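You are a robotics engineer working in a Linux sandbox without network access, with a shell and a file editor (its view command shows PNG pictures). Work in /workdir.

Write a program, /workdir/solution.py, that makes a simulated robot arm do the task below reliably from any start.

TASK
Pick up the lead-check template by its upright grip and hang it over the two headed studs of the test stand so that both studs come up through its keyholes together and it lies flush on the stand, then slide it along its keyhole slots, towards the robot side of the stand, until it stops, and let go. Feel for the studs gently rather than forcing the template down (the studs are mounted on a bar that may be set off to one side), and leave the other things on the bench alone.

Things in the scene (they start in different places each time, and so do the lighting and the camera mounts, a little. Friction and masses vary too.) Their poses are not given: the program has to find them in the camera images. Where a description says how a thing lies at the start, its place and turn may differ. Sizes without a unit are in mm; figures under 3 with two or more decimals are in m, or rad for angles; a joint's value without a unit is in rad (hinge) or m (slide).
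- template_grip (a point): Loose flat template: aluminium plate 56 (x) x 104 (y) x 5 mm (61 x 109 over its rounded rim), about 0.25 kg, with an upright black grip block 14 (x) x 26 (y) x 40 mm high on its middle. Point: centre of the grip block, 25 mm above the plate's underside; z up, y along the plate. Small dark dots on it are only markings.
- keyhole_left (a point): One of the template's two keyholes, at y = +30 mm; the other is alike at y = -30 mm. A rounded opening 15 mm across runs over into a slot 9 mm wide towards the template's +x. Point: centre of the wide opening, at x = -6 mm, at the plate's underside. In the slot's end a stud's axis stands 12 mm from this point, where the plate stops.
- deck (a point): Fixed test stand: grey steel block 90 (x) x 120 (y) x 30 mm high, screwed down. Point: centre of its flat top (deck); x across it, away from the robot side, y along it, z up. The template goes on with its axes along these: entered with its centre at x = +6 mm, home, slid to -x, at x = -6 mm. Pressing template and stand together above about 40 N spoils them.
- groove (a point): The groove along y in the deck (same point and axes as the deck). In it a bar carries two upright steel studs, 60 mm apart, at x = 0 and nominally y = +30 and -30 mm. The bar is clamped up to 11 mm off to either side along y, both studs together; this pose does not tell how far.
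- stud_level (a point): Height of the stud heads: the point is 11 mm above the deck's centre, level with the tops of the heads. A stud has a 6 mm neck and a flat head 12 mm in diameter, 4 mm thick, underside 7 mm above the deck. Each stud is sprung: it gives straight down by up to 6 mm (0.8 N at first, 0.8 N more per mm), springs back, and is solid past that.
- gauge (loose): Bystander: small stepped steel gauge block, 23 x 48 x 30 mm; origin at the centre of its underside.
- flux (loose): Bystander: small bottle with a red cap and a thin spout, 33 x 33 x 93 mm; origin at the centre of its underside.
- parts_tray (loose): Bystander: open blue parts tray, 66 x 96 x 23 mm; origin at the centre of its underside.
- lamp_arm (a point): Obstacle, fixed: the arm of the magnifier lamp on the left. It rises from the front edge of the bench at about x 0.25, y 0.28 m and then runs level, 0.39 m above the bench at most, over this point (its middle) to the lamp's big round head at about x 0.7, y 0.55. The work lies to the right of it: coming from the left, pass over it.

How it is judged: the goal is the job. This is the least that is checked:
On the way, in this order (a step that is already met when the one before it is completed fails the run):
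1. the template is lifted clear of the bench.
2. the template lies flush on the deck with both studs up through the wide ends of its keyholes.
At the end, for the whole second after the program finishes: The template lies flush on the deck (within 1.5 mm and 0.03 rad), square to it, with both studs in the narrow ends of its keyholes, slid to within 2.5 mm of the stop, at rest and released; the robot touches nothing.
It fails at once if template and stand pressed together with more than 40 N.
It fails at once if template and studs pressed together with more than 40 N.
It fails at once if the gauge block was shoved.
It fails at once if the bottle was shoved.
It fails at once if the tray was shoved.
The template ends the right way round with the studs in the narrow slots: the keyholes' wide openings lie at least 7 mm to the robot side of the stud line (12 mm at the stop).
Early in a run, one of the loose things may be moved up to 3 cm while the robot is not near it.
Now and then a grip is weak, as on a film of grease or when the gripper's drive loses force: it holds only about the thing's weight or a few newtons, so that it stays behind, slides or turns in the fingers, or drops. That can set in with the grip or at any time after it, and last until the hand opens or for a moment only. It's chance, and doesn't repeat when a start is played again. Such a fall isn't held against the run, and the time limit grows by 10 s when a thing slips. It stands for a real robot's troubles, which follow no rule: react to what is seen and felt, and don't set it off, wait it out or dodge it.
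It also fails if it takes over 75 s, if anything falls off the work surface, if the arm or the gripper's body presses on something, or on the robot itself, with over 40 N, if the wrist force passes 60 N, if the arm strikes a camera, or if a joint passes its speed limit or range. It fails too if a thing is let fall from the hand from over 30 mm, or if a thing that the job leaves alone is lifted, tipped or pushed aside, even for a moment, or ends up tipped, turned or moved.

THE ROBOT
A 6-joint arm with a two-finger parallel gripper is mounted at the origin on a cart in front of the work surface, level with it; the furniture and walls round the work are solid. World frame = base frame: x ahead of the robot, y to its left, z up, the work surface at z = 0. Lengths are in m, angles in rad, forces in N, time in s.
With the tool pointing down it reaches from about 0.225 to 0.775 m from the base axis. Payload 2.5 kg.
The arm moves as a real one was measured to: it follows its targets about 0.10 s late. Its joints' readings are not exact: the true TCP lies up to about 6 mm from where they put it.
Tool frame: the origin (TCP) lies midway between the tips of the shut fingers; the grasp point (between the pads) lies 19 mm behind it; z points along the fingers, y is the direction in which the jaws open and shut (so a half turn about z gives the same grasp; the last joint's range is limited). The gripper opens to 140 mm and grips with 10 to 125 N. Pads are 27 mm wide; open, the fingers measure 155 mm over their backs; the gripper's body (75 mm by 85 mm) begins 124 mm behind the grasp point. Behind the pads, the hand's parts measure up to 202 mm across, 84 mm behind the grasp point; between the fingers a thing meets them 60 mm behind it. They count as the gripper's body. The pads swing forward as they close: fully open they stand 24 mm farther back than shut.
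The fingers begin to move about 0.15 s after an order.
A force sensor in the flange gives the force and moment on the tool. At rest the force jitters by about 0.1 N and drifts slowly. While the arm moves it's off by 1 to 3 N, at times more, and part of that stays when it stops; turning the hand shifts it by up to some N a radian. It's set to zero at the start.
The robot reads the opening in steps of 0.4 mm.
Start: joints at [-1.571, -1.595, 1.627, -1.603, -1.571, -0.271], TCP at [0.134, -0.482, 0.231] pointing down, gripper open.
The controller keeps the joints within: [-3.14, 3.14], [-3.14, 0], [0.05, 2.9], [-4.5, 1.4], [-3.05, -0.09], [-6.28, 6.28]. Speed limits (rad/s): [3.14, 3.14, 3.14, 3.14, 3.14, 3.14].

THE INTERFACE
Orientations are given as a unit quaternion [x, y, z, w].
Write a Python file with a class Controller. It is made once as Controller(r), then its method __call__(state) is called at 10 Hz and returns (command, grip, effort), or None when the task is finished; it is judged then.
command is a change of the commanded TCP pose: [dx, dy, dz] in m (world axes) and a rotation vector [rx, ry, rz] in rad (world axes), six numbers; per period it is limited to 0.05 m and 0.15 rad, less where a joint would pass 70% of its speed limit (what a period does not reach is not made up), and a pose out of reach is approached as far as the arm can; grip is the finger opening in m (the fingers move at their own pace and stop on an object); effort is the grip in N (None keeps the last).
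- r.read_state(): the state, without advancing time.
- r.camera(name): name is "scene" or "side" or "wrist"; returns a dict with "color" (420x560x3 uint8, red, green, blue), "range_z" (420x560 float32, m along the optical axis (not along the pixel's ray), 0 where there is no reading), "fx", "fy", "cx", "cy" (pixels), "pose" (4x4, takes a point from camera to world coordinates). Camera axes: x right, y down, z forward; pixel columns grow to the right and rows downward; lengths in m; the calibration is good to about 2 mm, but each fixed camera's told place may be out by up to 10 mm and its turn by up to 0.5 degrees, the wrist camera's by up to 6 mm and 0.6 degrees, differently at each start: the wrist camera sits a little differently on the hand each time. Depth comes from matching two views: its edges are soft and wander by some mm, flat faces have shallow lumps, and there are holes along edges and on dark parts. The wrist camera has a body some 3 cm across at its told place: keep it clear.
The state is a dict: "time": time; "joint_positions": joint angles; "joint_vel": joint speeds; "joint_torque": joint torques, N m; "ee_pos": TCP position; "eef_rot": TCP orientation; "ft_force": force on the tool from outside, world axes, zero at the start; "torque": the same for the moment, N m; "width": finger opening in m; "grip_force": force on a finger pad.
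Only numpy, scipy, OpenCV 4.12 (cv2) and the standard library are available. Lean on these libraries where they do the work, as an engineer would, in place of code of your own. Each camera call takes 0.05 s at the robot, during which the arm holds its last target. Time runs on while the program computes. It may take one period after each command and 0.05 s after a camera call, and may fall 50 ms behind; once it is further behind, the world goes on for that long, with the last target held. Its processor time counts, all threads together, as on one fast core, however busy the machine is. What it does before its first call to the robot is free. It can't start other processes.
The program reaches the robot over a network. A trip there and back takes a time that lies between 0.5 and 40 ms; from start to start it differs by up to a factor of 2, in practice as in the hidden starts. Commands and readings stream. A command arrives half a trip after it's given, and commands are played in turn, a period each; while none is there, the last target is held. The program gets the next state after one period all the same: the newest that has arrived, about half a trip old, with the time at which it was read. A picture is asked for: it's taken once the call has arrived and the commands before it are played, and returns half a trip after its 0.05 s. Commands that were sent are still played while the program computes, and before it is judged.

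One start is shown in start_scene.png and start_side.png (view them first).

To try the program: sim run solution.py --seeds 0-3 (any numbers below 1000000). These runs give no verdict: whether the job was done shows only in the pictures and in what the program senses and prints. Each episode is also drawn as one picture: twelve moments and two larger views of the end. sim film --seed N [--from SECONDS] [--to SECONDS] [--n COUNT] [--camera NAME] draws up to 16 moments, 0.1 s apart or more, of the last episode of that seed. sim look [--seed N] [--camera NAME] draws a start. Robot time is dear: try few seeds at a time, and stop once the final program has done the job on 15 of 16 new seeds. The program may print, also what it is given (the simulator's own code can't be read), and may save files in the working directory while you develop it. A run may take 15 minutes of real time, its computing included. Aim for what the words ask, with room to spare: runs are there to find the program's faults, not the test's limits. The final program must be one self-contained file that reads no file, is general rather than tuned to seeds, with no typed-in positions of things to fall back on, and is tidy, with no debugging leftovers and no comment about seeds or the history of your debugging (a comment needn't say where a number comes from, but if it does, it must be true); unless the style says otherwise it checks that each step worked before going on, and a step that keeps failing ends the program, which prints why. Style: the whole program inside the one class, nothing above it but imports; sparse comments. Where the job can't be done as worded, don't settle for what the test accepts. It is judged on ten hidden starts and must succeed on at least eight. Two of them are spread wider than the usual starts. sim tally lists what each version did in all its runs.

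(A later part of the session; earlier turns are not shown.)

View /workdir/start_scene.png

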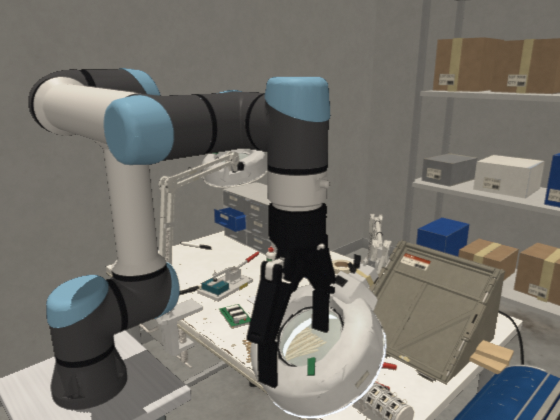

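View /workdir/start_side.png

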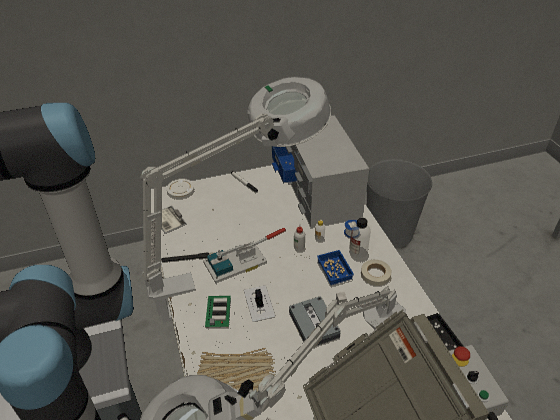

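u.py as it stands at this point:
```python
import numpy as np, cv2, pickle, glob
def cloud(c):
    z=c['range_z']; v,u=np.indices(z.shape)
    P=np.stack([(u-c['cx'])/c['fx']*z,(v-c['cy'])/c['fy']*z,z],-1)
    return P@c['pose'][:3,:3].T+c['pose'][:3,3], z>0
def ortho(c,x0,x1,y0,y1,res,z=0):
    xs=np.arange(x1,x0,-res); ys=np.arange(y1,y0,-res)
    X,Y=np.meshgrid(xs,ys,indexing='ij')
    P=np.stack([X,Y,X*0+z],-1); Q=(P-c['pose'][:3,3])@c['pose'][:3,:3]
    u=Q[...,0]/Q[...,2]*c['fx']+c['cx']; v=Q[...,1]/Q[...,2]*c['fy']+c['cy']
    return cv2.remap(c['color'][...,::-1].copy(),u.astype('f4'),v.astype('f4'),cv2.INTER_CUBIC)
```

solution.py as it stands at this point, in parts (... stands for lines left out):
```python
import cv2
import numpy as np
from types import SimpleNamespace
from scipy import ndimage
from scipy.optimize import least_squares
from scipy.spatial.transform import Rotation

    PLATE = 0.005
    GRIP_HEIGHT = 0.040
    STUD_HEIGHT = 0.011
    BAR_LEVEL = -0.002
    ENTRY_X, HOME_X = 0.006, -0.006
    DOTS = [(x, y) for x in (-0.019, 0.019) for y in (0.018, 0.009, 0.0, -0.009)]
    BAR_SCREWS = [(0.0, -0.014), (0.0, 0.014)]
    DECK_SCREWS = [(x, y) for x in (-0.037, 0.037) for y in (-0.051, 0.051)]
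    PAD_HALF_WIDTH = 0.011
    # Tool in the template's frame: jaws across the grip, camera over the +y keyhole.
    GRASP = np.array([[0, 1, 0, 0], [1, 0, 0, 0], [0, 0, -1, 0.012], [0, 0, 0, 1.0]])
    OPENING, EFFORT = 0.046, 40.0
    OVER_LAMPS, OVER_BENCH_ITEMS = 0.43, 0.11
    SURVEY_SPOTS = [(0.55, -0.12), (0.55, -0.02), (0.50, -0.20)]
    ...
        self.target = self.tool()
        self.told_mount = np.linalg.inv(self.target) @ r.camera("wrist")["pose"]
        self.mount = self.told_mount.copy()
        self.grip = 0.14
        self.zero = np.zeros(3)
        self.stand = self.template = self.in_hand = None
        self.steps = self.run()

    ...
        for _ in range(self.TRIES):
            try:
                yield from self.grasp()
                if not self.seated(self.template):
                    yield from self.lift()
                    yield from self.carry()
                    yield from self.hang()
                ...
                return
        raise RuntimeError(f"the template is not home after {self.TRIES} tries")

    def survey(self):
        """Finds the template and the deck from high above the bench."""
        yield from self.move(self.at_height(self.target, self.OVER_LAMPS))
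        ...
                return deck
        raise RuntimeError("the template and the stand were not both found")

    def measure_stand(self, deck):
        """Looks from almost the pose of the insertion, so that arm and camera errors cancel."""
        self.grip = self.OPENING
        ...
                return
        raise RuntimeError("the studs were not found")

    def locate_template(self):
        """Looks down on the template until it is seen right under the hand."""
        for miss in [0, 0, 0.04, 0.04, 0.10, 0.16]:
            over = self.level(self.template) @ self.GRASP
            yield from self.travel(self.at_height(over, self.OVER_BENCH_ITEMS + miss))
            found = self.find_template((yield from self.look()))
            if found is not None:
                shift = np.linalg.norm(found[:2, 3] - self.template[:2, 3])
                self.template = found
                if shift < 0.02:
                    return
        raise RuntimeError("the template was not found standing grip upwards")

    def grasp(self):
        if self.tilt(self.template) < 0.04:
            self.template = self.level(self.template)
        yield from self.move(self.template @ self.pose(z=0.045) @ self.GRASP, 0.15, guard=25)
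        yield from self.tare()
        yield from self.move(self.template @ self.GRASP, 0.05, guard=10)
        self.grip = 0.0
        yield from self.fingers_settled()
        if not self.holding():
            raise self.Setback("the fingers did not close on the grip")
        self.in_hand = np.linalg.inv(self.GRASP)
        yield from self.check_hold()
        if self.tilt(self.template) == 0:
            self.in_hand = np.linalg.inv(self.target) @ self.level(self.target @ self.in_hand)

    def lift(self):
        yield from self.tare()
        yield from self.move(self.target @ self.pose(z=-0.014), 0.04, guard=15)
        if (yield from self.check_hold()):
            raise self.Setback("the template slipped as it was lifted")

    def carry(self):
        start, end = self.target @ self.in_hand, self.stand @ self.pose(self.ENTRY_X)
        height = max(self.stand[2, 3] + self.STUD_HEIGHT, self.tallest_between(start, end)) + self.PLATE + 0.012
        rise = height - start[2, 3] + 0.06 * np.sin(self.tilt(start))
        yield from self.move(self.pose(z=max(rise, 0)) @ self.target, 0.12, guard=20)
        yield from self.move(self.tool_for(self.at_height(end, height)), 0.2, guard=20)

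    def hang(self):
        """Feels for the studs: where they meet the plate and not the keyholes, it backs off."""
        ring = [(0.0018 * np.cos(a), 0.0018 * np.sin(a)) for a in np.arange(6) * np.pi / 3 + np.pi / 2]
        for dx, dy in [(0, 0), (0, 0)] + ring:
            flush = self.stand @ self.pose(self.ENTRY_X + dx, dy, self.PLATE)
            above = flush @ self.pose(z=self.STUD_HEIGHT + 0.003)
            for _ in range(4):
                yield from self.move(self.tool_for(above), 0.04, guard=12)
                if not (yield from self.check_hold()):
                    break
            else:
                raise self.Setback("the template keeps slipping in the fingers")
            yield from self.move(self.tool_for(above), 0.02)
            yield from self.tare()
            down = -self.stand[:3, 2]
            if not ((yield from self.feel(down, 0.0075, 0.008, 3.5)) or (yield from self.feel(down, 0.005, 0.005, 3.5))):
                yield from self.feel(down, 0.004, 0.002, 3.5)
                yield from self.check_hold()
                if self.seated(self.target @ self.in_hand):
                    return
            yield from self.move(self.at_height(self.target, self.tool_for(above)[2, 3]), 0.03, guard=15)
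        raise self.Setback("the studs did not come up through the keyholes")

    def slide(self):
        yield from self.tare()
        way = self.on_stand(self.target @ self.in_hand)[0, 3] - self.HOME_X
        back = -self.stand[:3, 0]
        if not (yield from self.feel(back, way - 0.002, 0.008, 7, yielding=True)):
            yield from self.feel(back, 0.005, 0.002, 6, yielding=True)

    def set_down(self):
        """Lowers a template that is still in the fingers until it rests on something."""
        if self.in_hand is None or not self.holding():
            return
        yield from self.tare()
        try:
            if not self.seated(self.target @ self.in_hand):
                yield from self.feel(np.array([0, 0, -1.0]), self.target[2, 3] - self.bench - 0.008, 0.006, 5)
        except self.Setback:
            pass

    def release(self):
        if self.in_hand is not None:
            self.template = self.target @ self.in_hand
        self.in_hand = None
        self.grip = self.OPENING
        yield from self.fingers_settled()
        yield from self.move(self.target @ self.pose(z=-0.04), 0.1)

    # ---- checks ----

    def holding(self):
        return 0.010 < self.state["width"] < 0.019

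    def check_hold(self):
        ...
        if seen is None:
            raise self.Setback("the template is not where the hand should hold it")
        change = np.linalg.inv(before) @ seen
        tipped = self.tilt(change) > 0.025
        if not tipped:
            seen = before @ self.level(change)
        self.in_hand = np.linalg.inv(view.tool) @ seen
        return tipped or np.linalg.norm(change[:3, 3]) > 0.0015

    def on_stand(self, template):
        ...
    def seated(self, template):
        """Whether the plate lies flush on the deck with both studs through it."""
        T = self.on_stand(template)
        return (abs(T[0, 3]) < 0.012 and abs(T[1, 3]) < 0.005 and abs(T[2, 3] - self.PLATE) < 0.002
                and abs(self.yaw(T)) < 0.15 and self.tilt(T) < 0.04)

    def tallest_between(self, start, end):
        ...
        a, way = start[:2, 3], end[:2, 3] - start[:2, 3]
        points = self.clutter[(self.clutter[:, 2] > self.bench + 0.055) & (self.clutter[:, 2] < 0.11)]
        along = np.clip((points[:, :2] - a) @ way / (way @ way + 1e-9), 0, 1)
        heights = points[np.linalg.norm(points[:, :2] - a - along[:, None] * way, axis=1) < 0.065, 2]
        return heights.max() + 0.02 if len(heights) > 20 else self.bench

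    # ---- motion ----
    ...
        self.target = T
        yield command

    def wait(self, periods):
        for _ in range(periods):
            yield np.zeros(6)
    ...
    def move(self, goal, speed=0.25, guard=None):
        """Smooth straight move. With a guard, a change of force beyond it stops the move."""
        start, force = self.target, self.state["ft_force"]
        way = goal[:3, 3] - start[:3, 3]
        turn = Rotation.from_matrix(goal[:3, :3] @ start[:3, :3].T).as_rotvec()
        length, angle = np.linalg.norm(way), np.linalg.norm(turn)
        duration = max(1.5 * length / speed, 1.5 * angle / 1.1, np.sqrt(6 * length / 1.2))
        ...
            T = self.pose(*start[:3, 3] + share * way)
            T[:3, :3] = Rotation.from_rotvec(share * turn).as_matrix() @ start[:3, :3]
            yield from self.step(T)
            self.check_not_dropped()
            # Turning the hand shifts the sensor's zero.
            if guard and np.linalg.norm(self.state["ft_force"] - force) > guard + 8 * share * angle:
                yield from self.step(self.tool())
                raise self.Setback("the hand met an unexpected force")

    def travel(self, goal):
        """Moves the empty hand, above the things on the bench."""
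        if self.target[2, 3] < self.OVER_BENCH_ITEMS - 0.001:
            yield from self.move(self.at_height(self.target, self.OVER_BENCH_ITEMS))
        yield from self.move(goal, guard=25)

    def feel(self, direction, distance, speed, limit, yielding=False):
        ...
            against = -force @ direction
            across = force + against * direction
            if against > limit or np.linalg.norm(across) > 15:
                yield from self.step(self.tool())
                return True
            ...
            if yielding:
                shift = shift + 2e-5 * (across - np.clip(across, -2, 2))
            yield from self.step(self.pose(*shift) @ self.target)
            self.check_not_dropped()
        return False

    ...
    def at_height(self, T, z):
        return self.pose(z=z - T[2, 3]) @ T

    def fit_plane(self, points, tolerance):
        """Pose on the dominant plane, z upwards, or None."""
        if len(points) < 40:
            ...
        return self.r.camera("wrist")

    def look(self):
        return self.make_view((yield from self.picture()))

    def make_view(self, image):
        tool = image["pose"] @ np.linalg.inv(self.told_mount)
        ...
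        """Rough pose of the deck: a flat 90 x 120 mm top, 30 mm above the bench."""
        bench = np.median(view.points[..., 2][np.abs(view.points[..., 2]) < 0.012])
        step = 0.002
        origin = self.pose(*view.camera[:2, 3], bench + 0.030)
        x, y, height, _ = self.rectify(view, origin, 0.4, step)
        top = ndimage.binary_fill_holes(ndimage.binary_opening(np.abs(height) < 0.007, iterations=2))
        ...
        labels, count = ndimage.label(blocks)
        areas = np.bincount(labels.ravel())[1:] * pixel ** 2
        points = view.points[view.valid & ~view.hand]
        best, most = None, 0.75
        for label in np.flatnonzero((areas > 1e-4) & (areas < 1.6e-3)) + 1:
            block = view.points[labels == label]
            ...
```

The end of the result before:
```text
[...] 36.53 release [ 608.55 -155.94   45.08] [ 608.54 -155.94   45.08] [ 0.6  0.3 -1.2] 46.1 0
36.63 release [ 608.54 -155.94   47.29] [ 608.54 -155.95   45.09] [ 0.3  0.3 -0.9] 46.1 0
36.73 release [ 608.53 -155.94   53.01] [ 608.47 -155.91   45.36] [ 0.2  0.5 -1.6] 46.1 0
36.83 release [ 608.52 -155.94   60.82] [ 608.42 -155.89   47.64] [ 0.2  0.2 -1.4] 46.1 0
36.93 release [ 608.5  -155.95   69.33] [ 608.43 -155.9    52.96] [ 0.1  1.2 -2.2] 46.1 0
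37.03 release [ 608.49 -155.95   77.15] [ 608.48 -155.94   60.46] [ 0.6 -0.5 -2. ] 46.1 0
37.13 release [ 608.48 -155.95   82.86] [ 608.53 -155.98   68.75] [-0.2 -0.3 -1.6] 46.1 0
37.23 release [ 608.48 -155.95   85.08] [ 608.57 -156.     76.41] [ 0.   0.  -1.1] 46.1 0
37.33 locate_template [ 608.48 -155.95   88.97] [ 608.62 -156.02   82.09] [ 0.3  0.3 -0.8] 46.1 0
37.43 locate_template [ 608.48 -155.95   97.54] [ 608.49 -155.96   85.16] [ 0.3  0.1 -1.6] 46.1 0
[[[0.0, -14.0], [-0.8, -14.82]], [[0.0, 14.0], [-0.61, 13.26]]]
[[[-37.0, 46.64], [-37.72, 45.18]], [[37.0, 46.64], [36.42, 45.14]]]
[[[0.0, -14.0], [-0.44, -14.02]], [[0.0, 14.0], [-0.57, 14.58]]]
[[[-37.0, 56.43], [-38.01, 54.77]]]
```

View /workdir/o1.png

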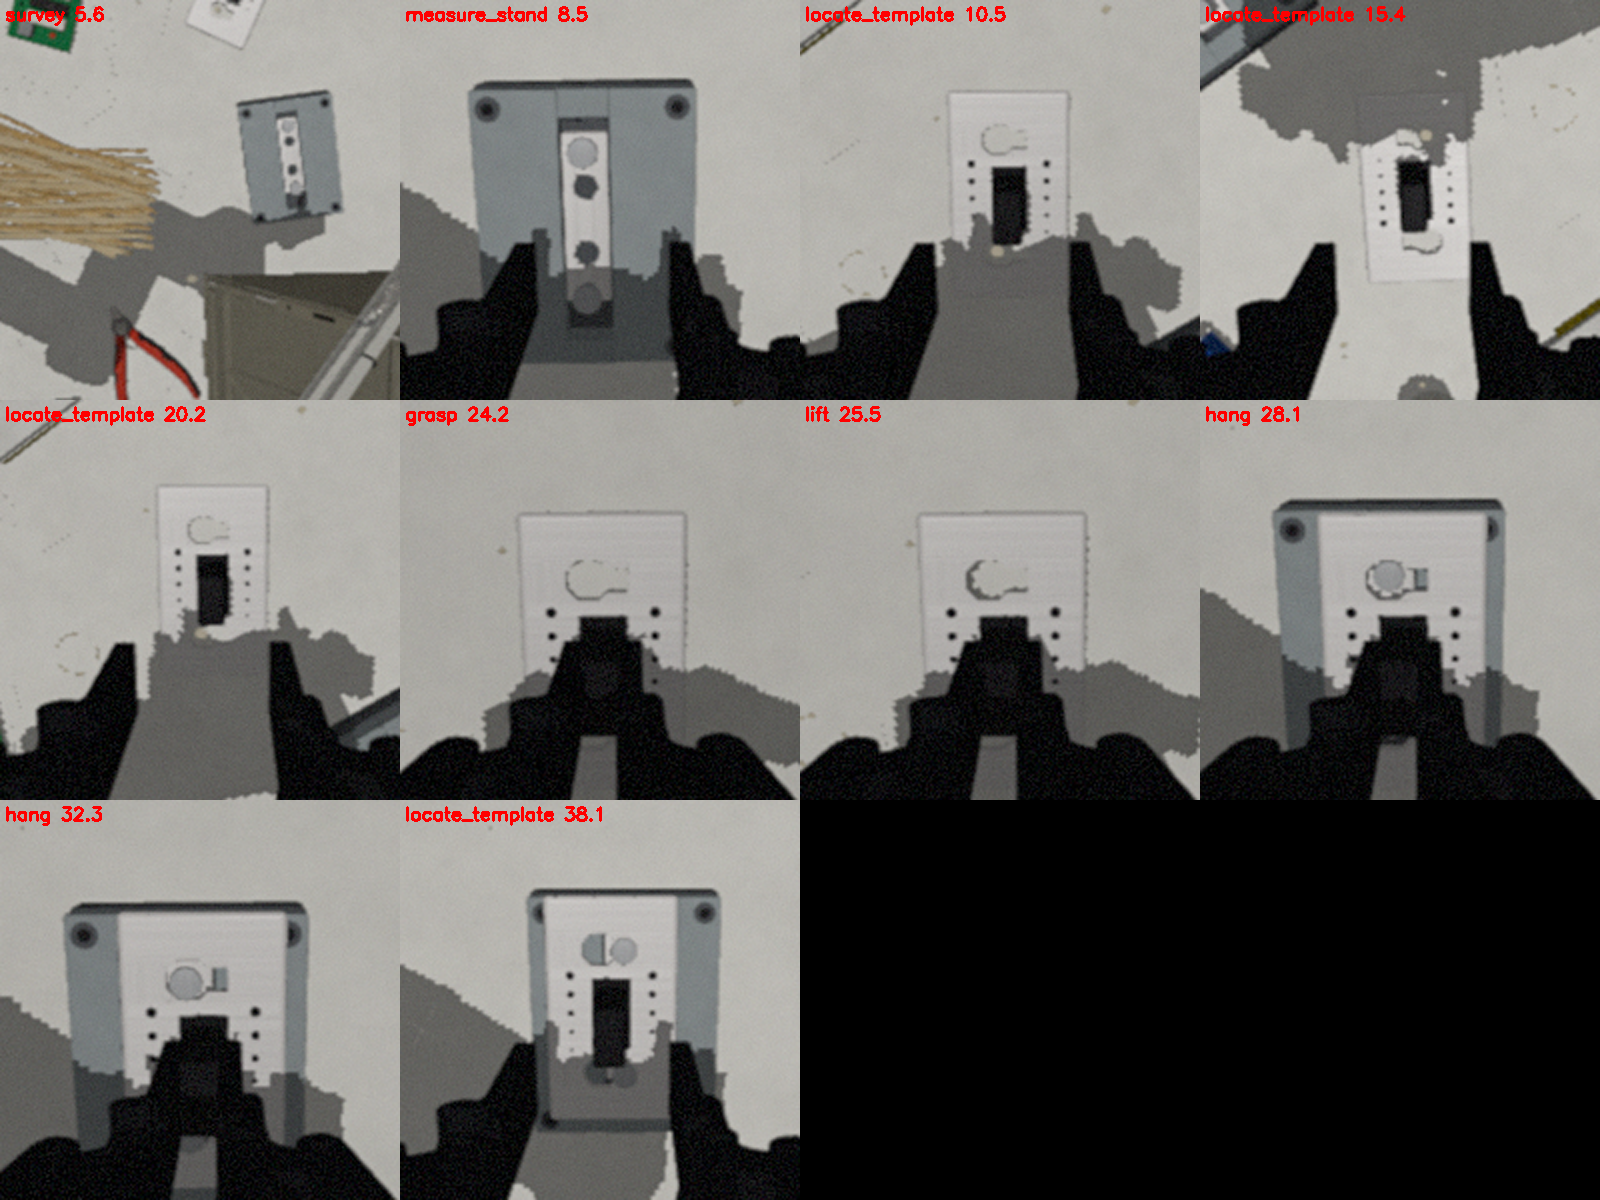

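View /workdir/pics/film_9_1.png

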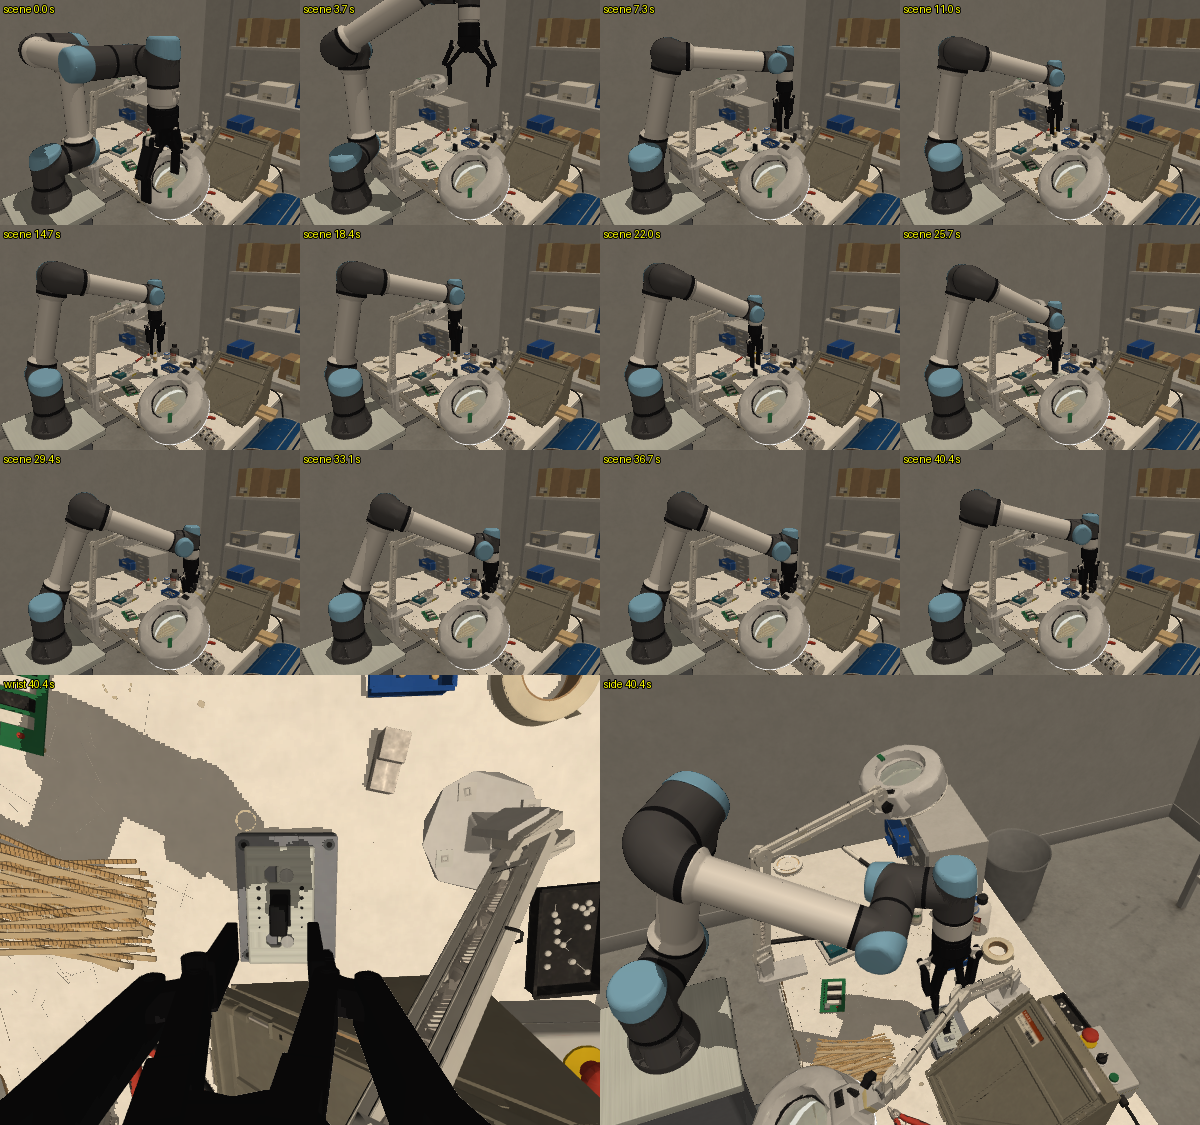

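```bash
cd /workdir; python3 - <<'E'
s=open('solution.py').read()
def rep(a,b):
    global s
    assert s.count(a)==1,(s.count(a),a); s=s.replace(a,b)
def between(a,b,new):
    global s
    i=s.index(a); j=s.index(b); s=s[:i]+new+s[j:]
rep("PAD_HALF_WIDTH = 0.011","PAD_HALF_WIDTH = 0.0135")
rep("    OPENING, EFFORT = 0.046, 40.0","    WIDE_OPEN, OPENING, EFFORT = 0.14, 0.046, 40.0")
rep("self.grip = 0.14","self.grip = self.WIDE_OPEN")
rep("TRIES = 5","TRIES = 4")
rep("self.stand = self.template = self.in_hand = None","self.stand = self.template = self.in_hand = self.bench = self.clutter = None")
between("    def survey(self):","    def measure_stand",'''    def overview(self, spot):
        self.grip = self.OPENING if self.target[2, 3] < self.OVER_LAMPS - 0.01 and self.stand is not None else self.grip
        yield from self.travel(self.at_height(self.pose(*spot) @ self.GRASP, self.OVER_LAMPS), 0.35)
        return (yield from self.picture())

''')
between("    def overview(self","    def measure_stand",'''    def overview(self, spot):
        yield from self.travel(self.at_height(self.pose(*spot) @ self.GRASP, self.OVER_LAMPS), 0.35)
        self.grip = self.WIDE_OPEN
        yield from self.wait(2)
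        return (yield from self.picture())

    def survey(self):
        """Finds the template and the deck from high above the bench."""
        yield from self.move(self.at_height(self.target, self.OVER_LAMPS))
        for spot in self.SURVEY_SPOTS:
            image = yield from self.overview(spot)
            self.calibrate(self.make_view(image))
            view = self.make_view(image)
            self.template, deck = self.find_template(view), self.find_stand(view)
            if self.template is not None and deck is not None:
                self.clutter = view.points[view.valid & ~view.hand]
                self.bench = deck[2, 3] - self.DECK_HEIGHT
                # Which way round it lies is settled from close by.
                self.template = self.template @ self.pose(yaw=np.pi * (self.template[0, 0] < 0))
                return deck
        raise RuntimeError("the template and the stand were not both found")

''')
rep("    STUD_HEIGHT = 0.011\n","    DECK_HEIGHT = 0.030\n    STUD_HEIGHT = 0.011\n")
rep("bench + 0.030)","bench + self.DECK_HEIGHT)")
between("    def locate_template","    def set_down",'''    def locate_template(self):
        """Looks down on the template until it is seen right under the hand."""
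        spots = list(self.SURVEY_SPOTS)
        for _ in range(5):
            self.grip = self.OPENING
            yield from self.travel(self.at_height(self.level(self.template) @ self.GRASP, self.OVER_BENCH_ITEMS))
            found = self.find_template((yield from self.look()))
            if found is not None:
                under_hand = np.linalg.norm(found[:2, 3] - self.template[:2, 3]) < 0.025
                if under_hand and found[:3, 0] @ self.template[:3, 0] > 0.7:
                    self.template = found
                    return
            while found is None and spots:
                found = self.find_template(self.make_view((yield from self.overview(spots.pop(0)))))
            if found is None:
                break
            self.template = found
        raise RuntimeError("the template was not found standing grip upwards")

    def grasp(self):
        aim = self.level(self.template) if self.tilt(self.template) < 0.02 else self.template
        # The closing jaws right a small sideways lean, which keeps the hand clear of the lamp.
        roll = self.pose(z=self.GRIP_HEIGHT / 2)
        roll[:3, :3] = Rotation.from_rotvec([0, np.clip(np.arcsin(aim[2, 0]), -0.2, 0.2), 0]).as_matrix()
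        aim = aim @ roll @ self.pose(z=-self.GRIP_HEIGHT / 2)
        yield from self.move(aim @ self.pose(z=0.04) @ self.GRASP, 0.12, guard=15)
        yield from self.move(aim @ self.GRASP, 0.04, guard=8)
        self.grip = 0.0
        yield from self.fingers_settled()
        if not self.holding():
            raise self.Setback("the fingers did not close on the grip")
        self.in_hand = np.linalg.inv(self.GRASP)
        yield from self.check_hold()

    def lift(self):
        # A plate that has fallen over one stud comes off it only by the keyhole's wide end.
        heads = self.apply(np.linalg.inv(self.on_stand(self.held())), [[0, y, self.STUD_HEIGHT] for y in (-0.03, 0.03)])
        for x, y, z in heads:
            dx, dy = x + self.ENTRY_X, y - np.copysign(0.03, y)
            if z > 0 and -0.006 < dx < 0.014 and abs(dy) < 0.006:
                yield from self.move(self.tool_for(self.held() @ self.pose(dx, dy)), 0.01, guard=15)
                break
        yield from self.move(self.tool_for(self.held() @ self.pose(z=0.014)), 0.025, guard=15)
        if (yield from self.check_hold()):
            raise self.Setback("the template slipped as it was lifted")

    def carry(self):
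        """Carries high enough to clear the studs however far the grip may slide in the fingers."""
        start, end = self.held(), self.stand @ self.pose(self.ENTRY_X)
        height = max(self.stand[2, 3] + self.STUD_HEIGHT, self.tallest_between(start, end)) + self.PLATE + 0.03
        yield from self.move(self.tool_for(self.at_height(start, max(height, start[2, 3]))), 0.12, guard=20)
        yield from self.move(self.tool_for(self.at_height(end, height)), 0.2, guard=20)
        yield from self.check_hold()

    def hang(self):
        """Feels for the studs: where they meet the plate and not the keyholes, it backs off."""
        down = -self.stand[:3, 2]
        ring = [(0.002 * np.sin(a), 0.002 * np.cos(a)) for a in np.radians([0, 180, 60, 240, 120, 300])]
        for dx, dy in [(0, 0), (0, 0)] + ring:
            above = self.stand @ self.pose(self.ENTRY_X + dx, dy, self.STUD_HEIGHT + self.PLATE + 0.003)
            for _ in range(3):
                yield from self.move(self.tool_for(above), 0.04, guard=8)
                if not (yield from self.check_hold()):
                    break
            else:
                raise self.Setback("the template keeps slipping in the fingers")
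            yield from self.move(self.tool_for(above), 0.02)
            yield from self.tare()
            if not (yield from self.feel(down, 0.0125, 0.007, 3.5)):
                yield from self.feel(down, 0.004, 0.002, 3.5)
            yield from self.check_hold()
            if self.seated(self.held()):
                return
            yield from self.move(self.at_height(self.target, self.tool_for(above)[2, 3]), 0.03, guard=20)
        raise self.Setback("the studs did not come up through the keyholes")

    def slide(self):
        yield from self.tare()
        way = self.on_stand(self.held())[0, 3] - self.HOME_X
        back = -self.stand[:3, 0]
        if not (yield from self.feel(back, way - 0.002, 0.008, 7, yielding=True)):
            yield from self.feel(back, 0.005, 0.002, 6, yielding=True)

''')
between("    def set_down","    # ---- checks",'''    def set_down(self):
        """Lowers a template that is still in the fingers until it rests on something."""
        yield from self.tare()
        if self.in_hand is not None and self.holding() and not self.seated(self.held()):
            with suppress(self.Setback):
                yield from self.feel(np.array([0, 0, -1.0]), self.target[2, 3] - self.bench - 0.01, 0.008, 5)

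    def release(self):
        if self.in_hand is not None:
            self.template = self.held()
        self.in_hand = None
        self.grip = self.OPENING
        yield from self.fingers_settled()
        yield from self.move(self.target @ self.pose(z=-0.04), 0.1)

''')
rep("import cv2\nimport numpy as np\nfrom types import SimpleNamespace\n","from contextlib import suppress\nfrom types import SimpleNamespace\n\nimport cv2\nimport numpy as np\n")
rep("if not self.seated(self.template):\n                    yield from self.lift()","if not self.seated(self.held()):\n                    yield from self.lift()")
rep('''0.010 < self.state["width"] < 0.019''','''0.008 < self.state["width"] < 0.019

    def held(self):
        return self.target @ self.in_hand''')
rep('''        tipped = self.tilt(change) > 0.025
        if not tipped:
''','''        if self.tilt(change) < 0.012:  # within the depth image's noise
''')
rep("return tipped or np.linalg.norm","return self.tilt(change) > 0.025 or np.linalg.norm")
rep("abs(T[2, 3] - self.PLATE) < 0.002","abs(T[2, 3] - self.PLATE) < 0.0012")
rep("self.tilt(T) < 0.04)","self.tilt(T) < 0.028)")
rep("axis=1) < 0.065, 2]\n        return heights.max() + 0.02 if","axis=1) < 0.07, 2]\n        return heights.max() if")
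rep('''    def wait(self, periods):''','''    def halt(self):
        """Takes the target back to where the arm is."""
        start, goal = self.target, self.tool()
        count = int(np.linalg.norm(goal[:3, 3] - start[:3, 3]) / 0.04) + 1
        for k in range(1, count + 1):
            yield from self.step(self.between(start, goal, k / count))

    def wait(self, periods):''')
s=s.replace("yield from self.step(self.tool())","yield from self.halt()")
between("        way = goal[:3, 3] - start[:3, 3]\n","            self.check_not_dropped()\n            # Turn",'''        length = np.linalg.norm(goal[:3, 3] - start[:3, 3])
        angle = Rotation.from_matrix(goal[:3, :3] @ start[:3, :3].T).magnitude()
        duration = max(1.5 * length / speed, 1.5 * angle / 1.1, np.sqrt(6 * length / 1.2))
        for t in np.linspace(0, 1, int(duration / self.PERIOD) + 2)[1:]:
            share = t * t * (3 - 2 * t)
            yield from self.step(self.between(start, goal, share))
''')
rep('''    def fit_plane(self''','''    def between(self, start, goal, share):
        turn = Rotation.from_matrix(goal[:3, :3] @ start[:3, :3].T).as_rotvec()
        T = self.pose(*start[:3, 3] + share * (goal[:3, 3] - start[:3, 3]))
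        T[:3, :3] = Rotation.from_rotvec(share * turn).as_matrix() @ start[:3, :3]
        return T

    def fit_plane(self''')
rep("def travel(self, goal):","def travel(self, goal, speed=0.25):")
rep("yield from self.move(goal, guard=25)","yield from self.move(goal, speed, guard=25)")
rep('''        return self.make_view((yield from self.picture()))
''','''        view = self.make_view((yield from self.picture()))
        # The robot drops any part of a command that it cannot carry out.
        if self.in_hand is None and np.linalg.norm(view.tool[:3, 3] - self.target[:3, 3]) > 0.003:
            self.target = view.tool
        return view
''')
rep("best, most = None, 0.75","best, most = None, 0.8")
open('solution.py','w').write(s)
E
python3 mkdev.py; sim run dev.py --seeds 2-7
```

```text
seed 2: ran (31.56 s, 0.72 s of it while the program computed)
  peaks (forces smoothed over 0.04 s; joint_speed as a share of its limit): {'wrist_N': 6.66, 'joint_speed': 0.26}
  printed:
    5.8 template 589.19 39.97 2.37 | 0.008 0.008 -0.116 [0.01, 0.03, 0.96] 8
    8.7 studs 597.74 -176.29 26.22 | 0.000 0.000 -0.207 [2, 2] mount [ 8.2 -3.3  0. ]
    11.0 template 588.57 39.70 1.45 | -0.001 0.004 -0.120 [0.0, 0.17, 0.0, 0.97] 8
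    14.7 grasp held -0.53 0.18 -0.17 | -0.003 0.001 -0.003 :: 588.26 39.90 1.48 | -0.003 0.000 -0.124 [0.98] 5 w 12.5 gf 41
    15.9 lift held -0.46 0.16 -0.22 | -0.003 0.001 -0.006 :: 587.96 39.94 15.04 | -0.003 0.001 -0.126 [0.99] 5 w 12.5 gf 41
    18.8 carry held -0.46 0.18 -0.23 | -0.002 0.000 -0.005 :: on stand 5.84 0.04 45.78 | -0.002 0.001 0.000 [0.98] 5 w 12.5 gf 41
    20.2 hang held -0.44 0.19 -0.24 | -0.004 0.000 -0.004 :: on stand 5.85 0.04 18.78 | -0.004 0.001 0.001 [0.99] 5 w 12.5 gf 41
    22.8 hang feel False [ 0.  -0.2  0.3] on stand 6.00 0.00 6.50 | -0.000 0.000 0.000
    23.8 hang feel True [-1.  -0.1  4.8] on stand 6.02 0.00 5.00 | 0.000 -0.000 -0.000
    24.1 hang held -0.51 0.26 -0.23 | -0.002 0.003 -0.003 :: on stand 5.98 0.08 5.05 | -0.002 0.003 0.001 [0.97] 5 w 12.5 gf 41
    26.1 slide feel False [ 1.1 -0.2 -0.8] on stand -4.00 0.08 5.02 | 0.000 -0.000 0.001
    28.0 slide feel True [ 5.8 -1.  -3.4] on stand -6.70 0.09 5.25 | 0.000 -0.002 0.001
    30.1 template on stand -5.78 -0.05 5.06 | -0.000 0.002 -0.001 [0.97] 8
    The template is home.
    d/r_1799214082674.pkl
seed 3: ran (30.06 s, 0.49 s of it while the program computed)
  peaks (forces smoothed over 0.04 s; joint_speed as a share of its limit): {'wrist_N': 6.16, 'joint_speed': 0.26}
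  printed:
    5.8 template 581.97 -22.70 6.67 | 0.005 0.002 0.077 [0.04, 0.94] 8
    8.7 studs 601.55 -167.65 29.99 | 0.000 0.000 -0.151 [2, 2] mount [ 3.1 -4.1  0. ]
    10.6 template 580.96 -22.49 5.24 | -0.002 0.003 0.081 [0.98] 8
    13.8 grasp held -0.64 0.18 -0.32 | -0.001 -0.001 0.000 :: 580.51 -22.40 5.14 | -0.001 -0.001 0.082 [0.98] 5 w 12.1 gf 41
    15.1 lift held -0.60 0.19 -0.30 | -0.003 0.000 -0.000 :: 580.19 -22.31 18.77 | -0.003 0.000 0.081 [0.99] 5 w 12.1 gf 41
    17.5 carry held -0.60 0.19 -0.34 | -0.002 0.001 -0.000 :: on stand 5.85 0.04 45.76 | -0.002 0.002 0.000 [0.98] 5 w 12.1 gf 41
    18.9 hang held -0.59 0.20 -0.36 | -0.002 -0.001 -0.001 :: on stand 5.85 0.06 18.78 | -0.001 -0.000 -0.001 [0.99] 5 w 12.1 gf 41
    21.5 hang feel False [ 0.3 -0.3  0.2] on stand 6.00 0.00 6.50 | 0.000 0.000 -0.000
    22.5 hang feel True [-0.6  0.3  3.9] on stand 5.95 0.03 4.93 | 0.000 0.000 0.000
    22.8 hang held -0.63 0.18 -0.32 | -0.003 -0.000 0.000 :: on stand 5.91 0.00 5.00 | -0.003 -0.000 0.001 [0.97] 5 w 12.1 gf 41
    24.8 slide feel False [ 0.7 -0.3 -0.7] on stand -4.00 0.01 4.97 | 0.000 0.000 0.001
    26.6 slide feel True [ 5.4 -0.7 -3.6] on stand -6.56 -0.01 5.18 | -0.000 -0.002 0.001
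    28.6 template on stand -5.72 -0.05 5.06 | -0.002 0.003 -0.002 [0.97] 8
    The template is home.
    d/r_1799214081283.pkl
seed 4: ran (30.92 s, 0.69 s of it while the program computed)
  peaks (forces smoothed over 0.04 s; joint_speed as a share of its limit): {'wrist_N': 7.1, 'joint_speed': 0.26}
  printed:
    5.8 template 656.48 10.42 -4.27 | 0.006 -0.004 -0.067 [0.0, 0.96] 8
    8.8 studs 643.41 -163.39 21.26 | 0.000 0.000 -0.135 [2, 2] mount [ 3.2 -3.4  0. ]
    10.9 template 656.68 7.90 -3.99 | -0.002 0.005 -0.067 [0.51, 0.0, 0.67, 0.0, 0.0, 0.98] 8
    14.5 grasp held -0.39 0.27 0.25 | -0.002 0.001 0.002 :: 656.45 8.16 -3.55 | -0.002 0.000 -0.066 [0.98] 5 w 12.5 gf 41
    15.8 lift held -0.42 0.28 0.25 | -0.002 0.002 0.002 :: 656.08 8.25 10.00 | -0.002 0.002 -0.065 [0.99] 5 w 12.5 gf 40
    18.2 carry held -0.42 0.30 0.25 | -0.003 0.001 0.002 :: on stand 5.81 0.05 45.72 | -0.003 0.001 -0.001 [0.98] 5 w 12.5 gf 40
    19.7 hang held -0.39 0.30 0.24 | -0.002 -0.000 0.004 :: on stand 5.84 0.05 18.71 | -0.002 0.000 0.002 [0.99] 4 w 12.5 gf 40
    22.3 hang feel False [ 0.  -0.3  0. ] on stand 6.00 0.00 6.50 | 0.000 0.000 0.000
    23.3 hang feel True [-0.8 -0.3  4.9] on stand 6.02 0.01 5.02 | -0.000 -0.000 0.000
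    23.6 hang held -0.43 0.33 0.24 | -0.001 0.002 0.002 :: on stand 5.99 0.03 5.07 | -0.001 0.002 -0.002 [0.97] 5 w 12.5 gf 40
    25.5 slide feel False [ 0.6 -0.4 -0.7] on stand -4.00 0.04 5.03 | -0.000 -0.000 -0.002
    27.3 slide feel True [ 6.  -0.5 -3.2] on stand -6.45 0.04 5.27 | 0.000 -0.002 -0.002
    29.4 template on stand -5.37 -0.13 4.84 | -0.002 0.005 -0.003 [0.96] 8
    The template is home.
    d/r_1799214084254.pkl
seed 5: ran (30.83 s, 0.67 s of it while the program computed)
  peaks (forces smoothed over 0.04 s; joint_speed as a share of its limit): {'wrist_N': 6.92, 'joint_speed': 0.26}
  printed:
    5.8 template 554.10 -171.92 -1.49 | -0.002 0.003 -0.222 [0.01, 0.5, 0.92] 8
    8.8 studs 579.52 16.05 23.86 | 0.000 0.000 -0.212 [2, 2] mount [-0.4 -4.1  0. ]
    10.8 template 551.46 -170.86 -1.33 | -0.000 0.000 -0.227 [0.94] 8
    14.2 grasp held -0.14 0.25 0.23 | 0.001 -0.000 -0.007 :: 551.50 -170.66 -0.94 | 0.000 -0.000 -0.234 [0.98] 5 w 12.5 gf 41
    15.5 lift held -0.16 0.27 0.21 | 0.001 -0.003 -0.007 :: 551.13 -170.41 12.57 | 0.001 -0.003 -0.234 [0.98] 5 w 12.5 gf 41
    18.1 carry held -0.10 0.25 0.27 | -0.001 -0.002 -0.006 :: on stand 5.79 -0.00 45.75 | -0.001 -0.001 0.001 [0.98] 5 w 12.5 gf 41
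    19.6 hang held -0.10 0.25 0.20 | 0.001 -0.003 -0.007 :: on stand 5.71 0.00 18.61 | 0.001 -0.002 -0.001 [0.98] 5 w 12.5 gf 41
    22.2 hang feel False [-0.   0.3  0. ] on stand 6.00 0.00 6.50 | -0.000 0.000 -0.000
    23.1 hang feel True [-0.7  0.6  5.3] on stand 5.91 -0.01 5.09 | -0.000 0.000 -0.000
    23.4 hang held -0.18 0.19 0.23 | -0.002 0.000 -0.007 :: on stand 5.85 -0.07 5.15 | -0.002 0.000 -0.000 [0.96] 5 w 12.5 gf 41
    25.3 slide feel False [ 0.8 -0.5 -0.7] on stand -4.00 -0.07 5.12 | -0.000 0.000 -0.000
    27.1 slide feel True [ 5.7 -1.3 -3.7] on stand -6.50 -0.15 5.33 | -0.000 -0.001 -0.001
    29.1 template on stand -5.60 -0.17 4.92 | -0.003 0.003 0.001 [0.68, 0.01, 0.0, 0.0, 0.96] 8
    The template is home.
    d/r_1799214083779.pkl
seed 6: ran (31.0 s, 0.64 s of it while the program computed)
  peaks (forces smoothed over 0.04 s; joint_speed as a share of its limit): {'wrist_N': 6.22, 'joint_speed': 0.26}
  printed:
    5.8 template 642.89 -149.03 7.19 | 0.009 -0.005 0.110 [0.0, 0.0, 0.9] 8
    8.8 studs 580.96 38.76 31.44 | 0.000 0.000 -0.062 [2, 2] mount [ 4.2 -5.3  0. ]
    10.9 template 640.00 -150.07 6.31 | 0.000 -0.001 0.111 [0.97] 8
    14.2 grasp held -0.31 0.41 -0.12 | -0.000 0.000 0.001 :: 639.81 -149.77 6.38 | -0.001 -0.000 0.112 [0.96] 5 w 12.1 gf 42
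    15.5 lift held -0.26 0.39 -0.16 | -0.002 -0.004 0.003 :: 639.56 -149.64 19.94 | -0.001 -0.003 0.114 [0.99] 5 w 12.1 gf 42
    18.2 carry held -0.24 0.40 -0.09 | -0.001 -0.003 0.003 :: on stand 5.88 0.04 45.87 | -0.001 -0.003 -0.000 [0.99] 5 w 12.1 gf 42
    19.6 hang held -0.24 0.38 -0.09 | -0.002 -0.001 0.002 :: on stand 5.85 -0.00 18.81 | -0.002 -0.001 -0.000 [0.99] 5 w 12.1 gf 42
    22.2 hang feel False [-0.2  0.6 -0.2] on stand 6.00 0.00 6.50 | 0.000 0.000 -0.000
    23.2 hang feel True [-1.2  0.4  5.2] on stand 6.05 -0.01 5.04 | -0.000 -0.000 0.000
    23.5 hang held -0.28 0.30 -0.11 | -0.003 0.001 0.003 :: on stand 6.04 -0.11 5.09 | -0.003 0.000 0.000 [0.97] 5 w 12.1 gf 42
    25.5 slide feel False [ 1.6 -0.  -0.3] on stand -4.00 -0.09 5.01 | -0.000 -0.000 0.000
    27.3 slide feel True [ 6.3 -0.6 -3.3] on stand -6.45 -0.17 5.31 | -0.000 -0.002 0.000
    29.4 template on stand -5.66 -0.22 5.05 | -0.003 0.004 -0.002 [0.0, 0.0, 0.23, 0.96] 8
    The template is home.
    d/r_1799214107374.pkl
seed 7: ran (30.5 s, 0.82 s of it while the program computed)
  peaks (forces smoothed over 0.04 s; joint_speed as a share of its limit): {'wrist_N': 6.42, 'joint_speed': 0.26}
  printed:
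    5.8 template 570.36 -6.21 2.02 | 0.005 0.001 -0.193 [0.02, 0.65, 0.0, 0.89] 7
    8.8 studs 626.80 -159.50 27.19 | 0.000 0.000 0.193 [2, 2] mount [ 4.3 -1.4  0. ]
    10.7 template 570.40 -6.51 2.23 | -0.004 0.006 -0.199 [0.59, 0.78, 0.61, 0.74, 0.0, 0.95] 6
    14.3 grasp held -0.66 0.20 0.16 | -0.003 0.001 0.004 :: 570.03 -6.22 2.61 | -0.003 0.001 -0.195 [0.98] 4 w 12.5 gf 41
    15.6 lift held -0.63 0.16 0.16 | -0.003 -0.001 0.003 :: 569.59 -6.15 16.13 | -0.003 -0.000 -0.196 [0.99] 4 w 12.5 gf 40
    18.1 carry held -0.45 0.70 -2.86 | 0.008 -0.005 0.007 :: on stand 6.00 0.68 42.65 | 0.008 -0.004 0.004 [0.99] 5 w 12.1 gf 40
    19.3 hang held -0.47 0.68 -2.84 | 0.008 -0.005 0.006 :: on stand 5.80 0.14 18.69 | 0.008 -0.004 -0.001 [0.99] 5 w 12.1 gf 40
    21.9 hang feel False [0.1 0.1 0.6] on stand 6.00 0.00 6.50 | -0.000 0.000 0.000
    22.7 hang feel True [-0.1  0.9  4.3] on stand 5.98 0.05 5.30 | 0.000 0.000 0.000
    23.0 hang held -0.52 0.57 -2.84 | 0.004 -0.002 0.007 :: on stand 5.95 -0.06 5.32 | 0.004 -0.002 0.001 [0.97] 5 w 12.1 gf 40
    25.0 slide feel False [ 0.9 -0.3 -0.4] on stand -4.00 -0.06 5.30 | 0.000 0.000 0.001
    27.0 slide feel True [ 5.7  0.4 -2.9] on stand -6.90 -0.04 5.48 | -0.000 -0.002 0.001
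    29.0 template on stand -5.78 0.04 4.95 | 0.000 -0.001 -0.004 [0.97] 8
    The template is home.
    d/r_1799214111275.pkl
seed 2 drawn, picture: /workdir/pics/film_15_2.png
seed 3 drawn, picture: /workdir/pics/film_15_3.png
seed 4 drawn, picture: /workdir/pics/film_15_4.png
seed 5 drawn, picture: /workdir/pics/film_15_5.png
seed 6 drawn, picture: /workdir/pics/film_15_6.png
seed 7 drawn, picture: /workdir/pics/film_15_7.png
6 run
```

View /workdir/pics/film_15_6.png

```bash
cd /workdir; cat > a6.py <<'E'
from u import *
d=pickle.load(open('d/r_1799214107374.pkl','rb'))
H=np.full((500,500),-.1);res=.001
for ph,t,c,h in d['images']:
    if ph not in('survey',): continue
    c=dict(c); tool=c['pose']@np.linalg.inv(d['told']); c['pose']=tool@d['mount']
    P,ok=cloud(c); P=P[ok&(P[...,2]<.38)]
    i=((.9-P[:,0])/res).astype(int); j=((0.1-P[:,1])/res).astype(int)
    m=(i>=0)&(i<500)&(j>=0)&(j<500)
    np.maximum.at(H,(i[m],j[m]),P[m,2])
H=cv2.dilate(H,np.ones((3,3)))
im=cv2.applyColorMap(np.clip(H/.35*255,0,255).astype('u1'),cv2.COLORMAP_TURBO)
im=cv2.resize(im,None,fx=2,fy=2,interpolation=0)
for x in np.arange(.4,.9,.1):
    r=int((.9-x)/res*2); cv2.line(im,(0,r),(1200,r),(200,200,200)); cv2.putText(im,'%.1f'%x,(0,r),0,.5,(255,255,255))
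for y in np.arange(-.4,.1,.1):
    r=int((.1-y)/res*2); cv2.line(im,(r,0),(r,1000),(200,200,200)); cv2.putText(im,'%.1f'%y,(r,15),0,.5,(255,255,255))
for k in range(8):
    cv2.putText(im,'%.2f'%(k*.05),(50,700+k*25),0,.6,tuple(int(a) for a in cv2.applyColorMap(np.uint8([[k/7*255]]),cv2.COLORMAP_TURBO)[0,0]),2)
cv2.imwrite('o2.png',im)
E
python3 a6.py
```

View /workdir/o2.png

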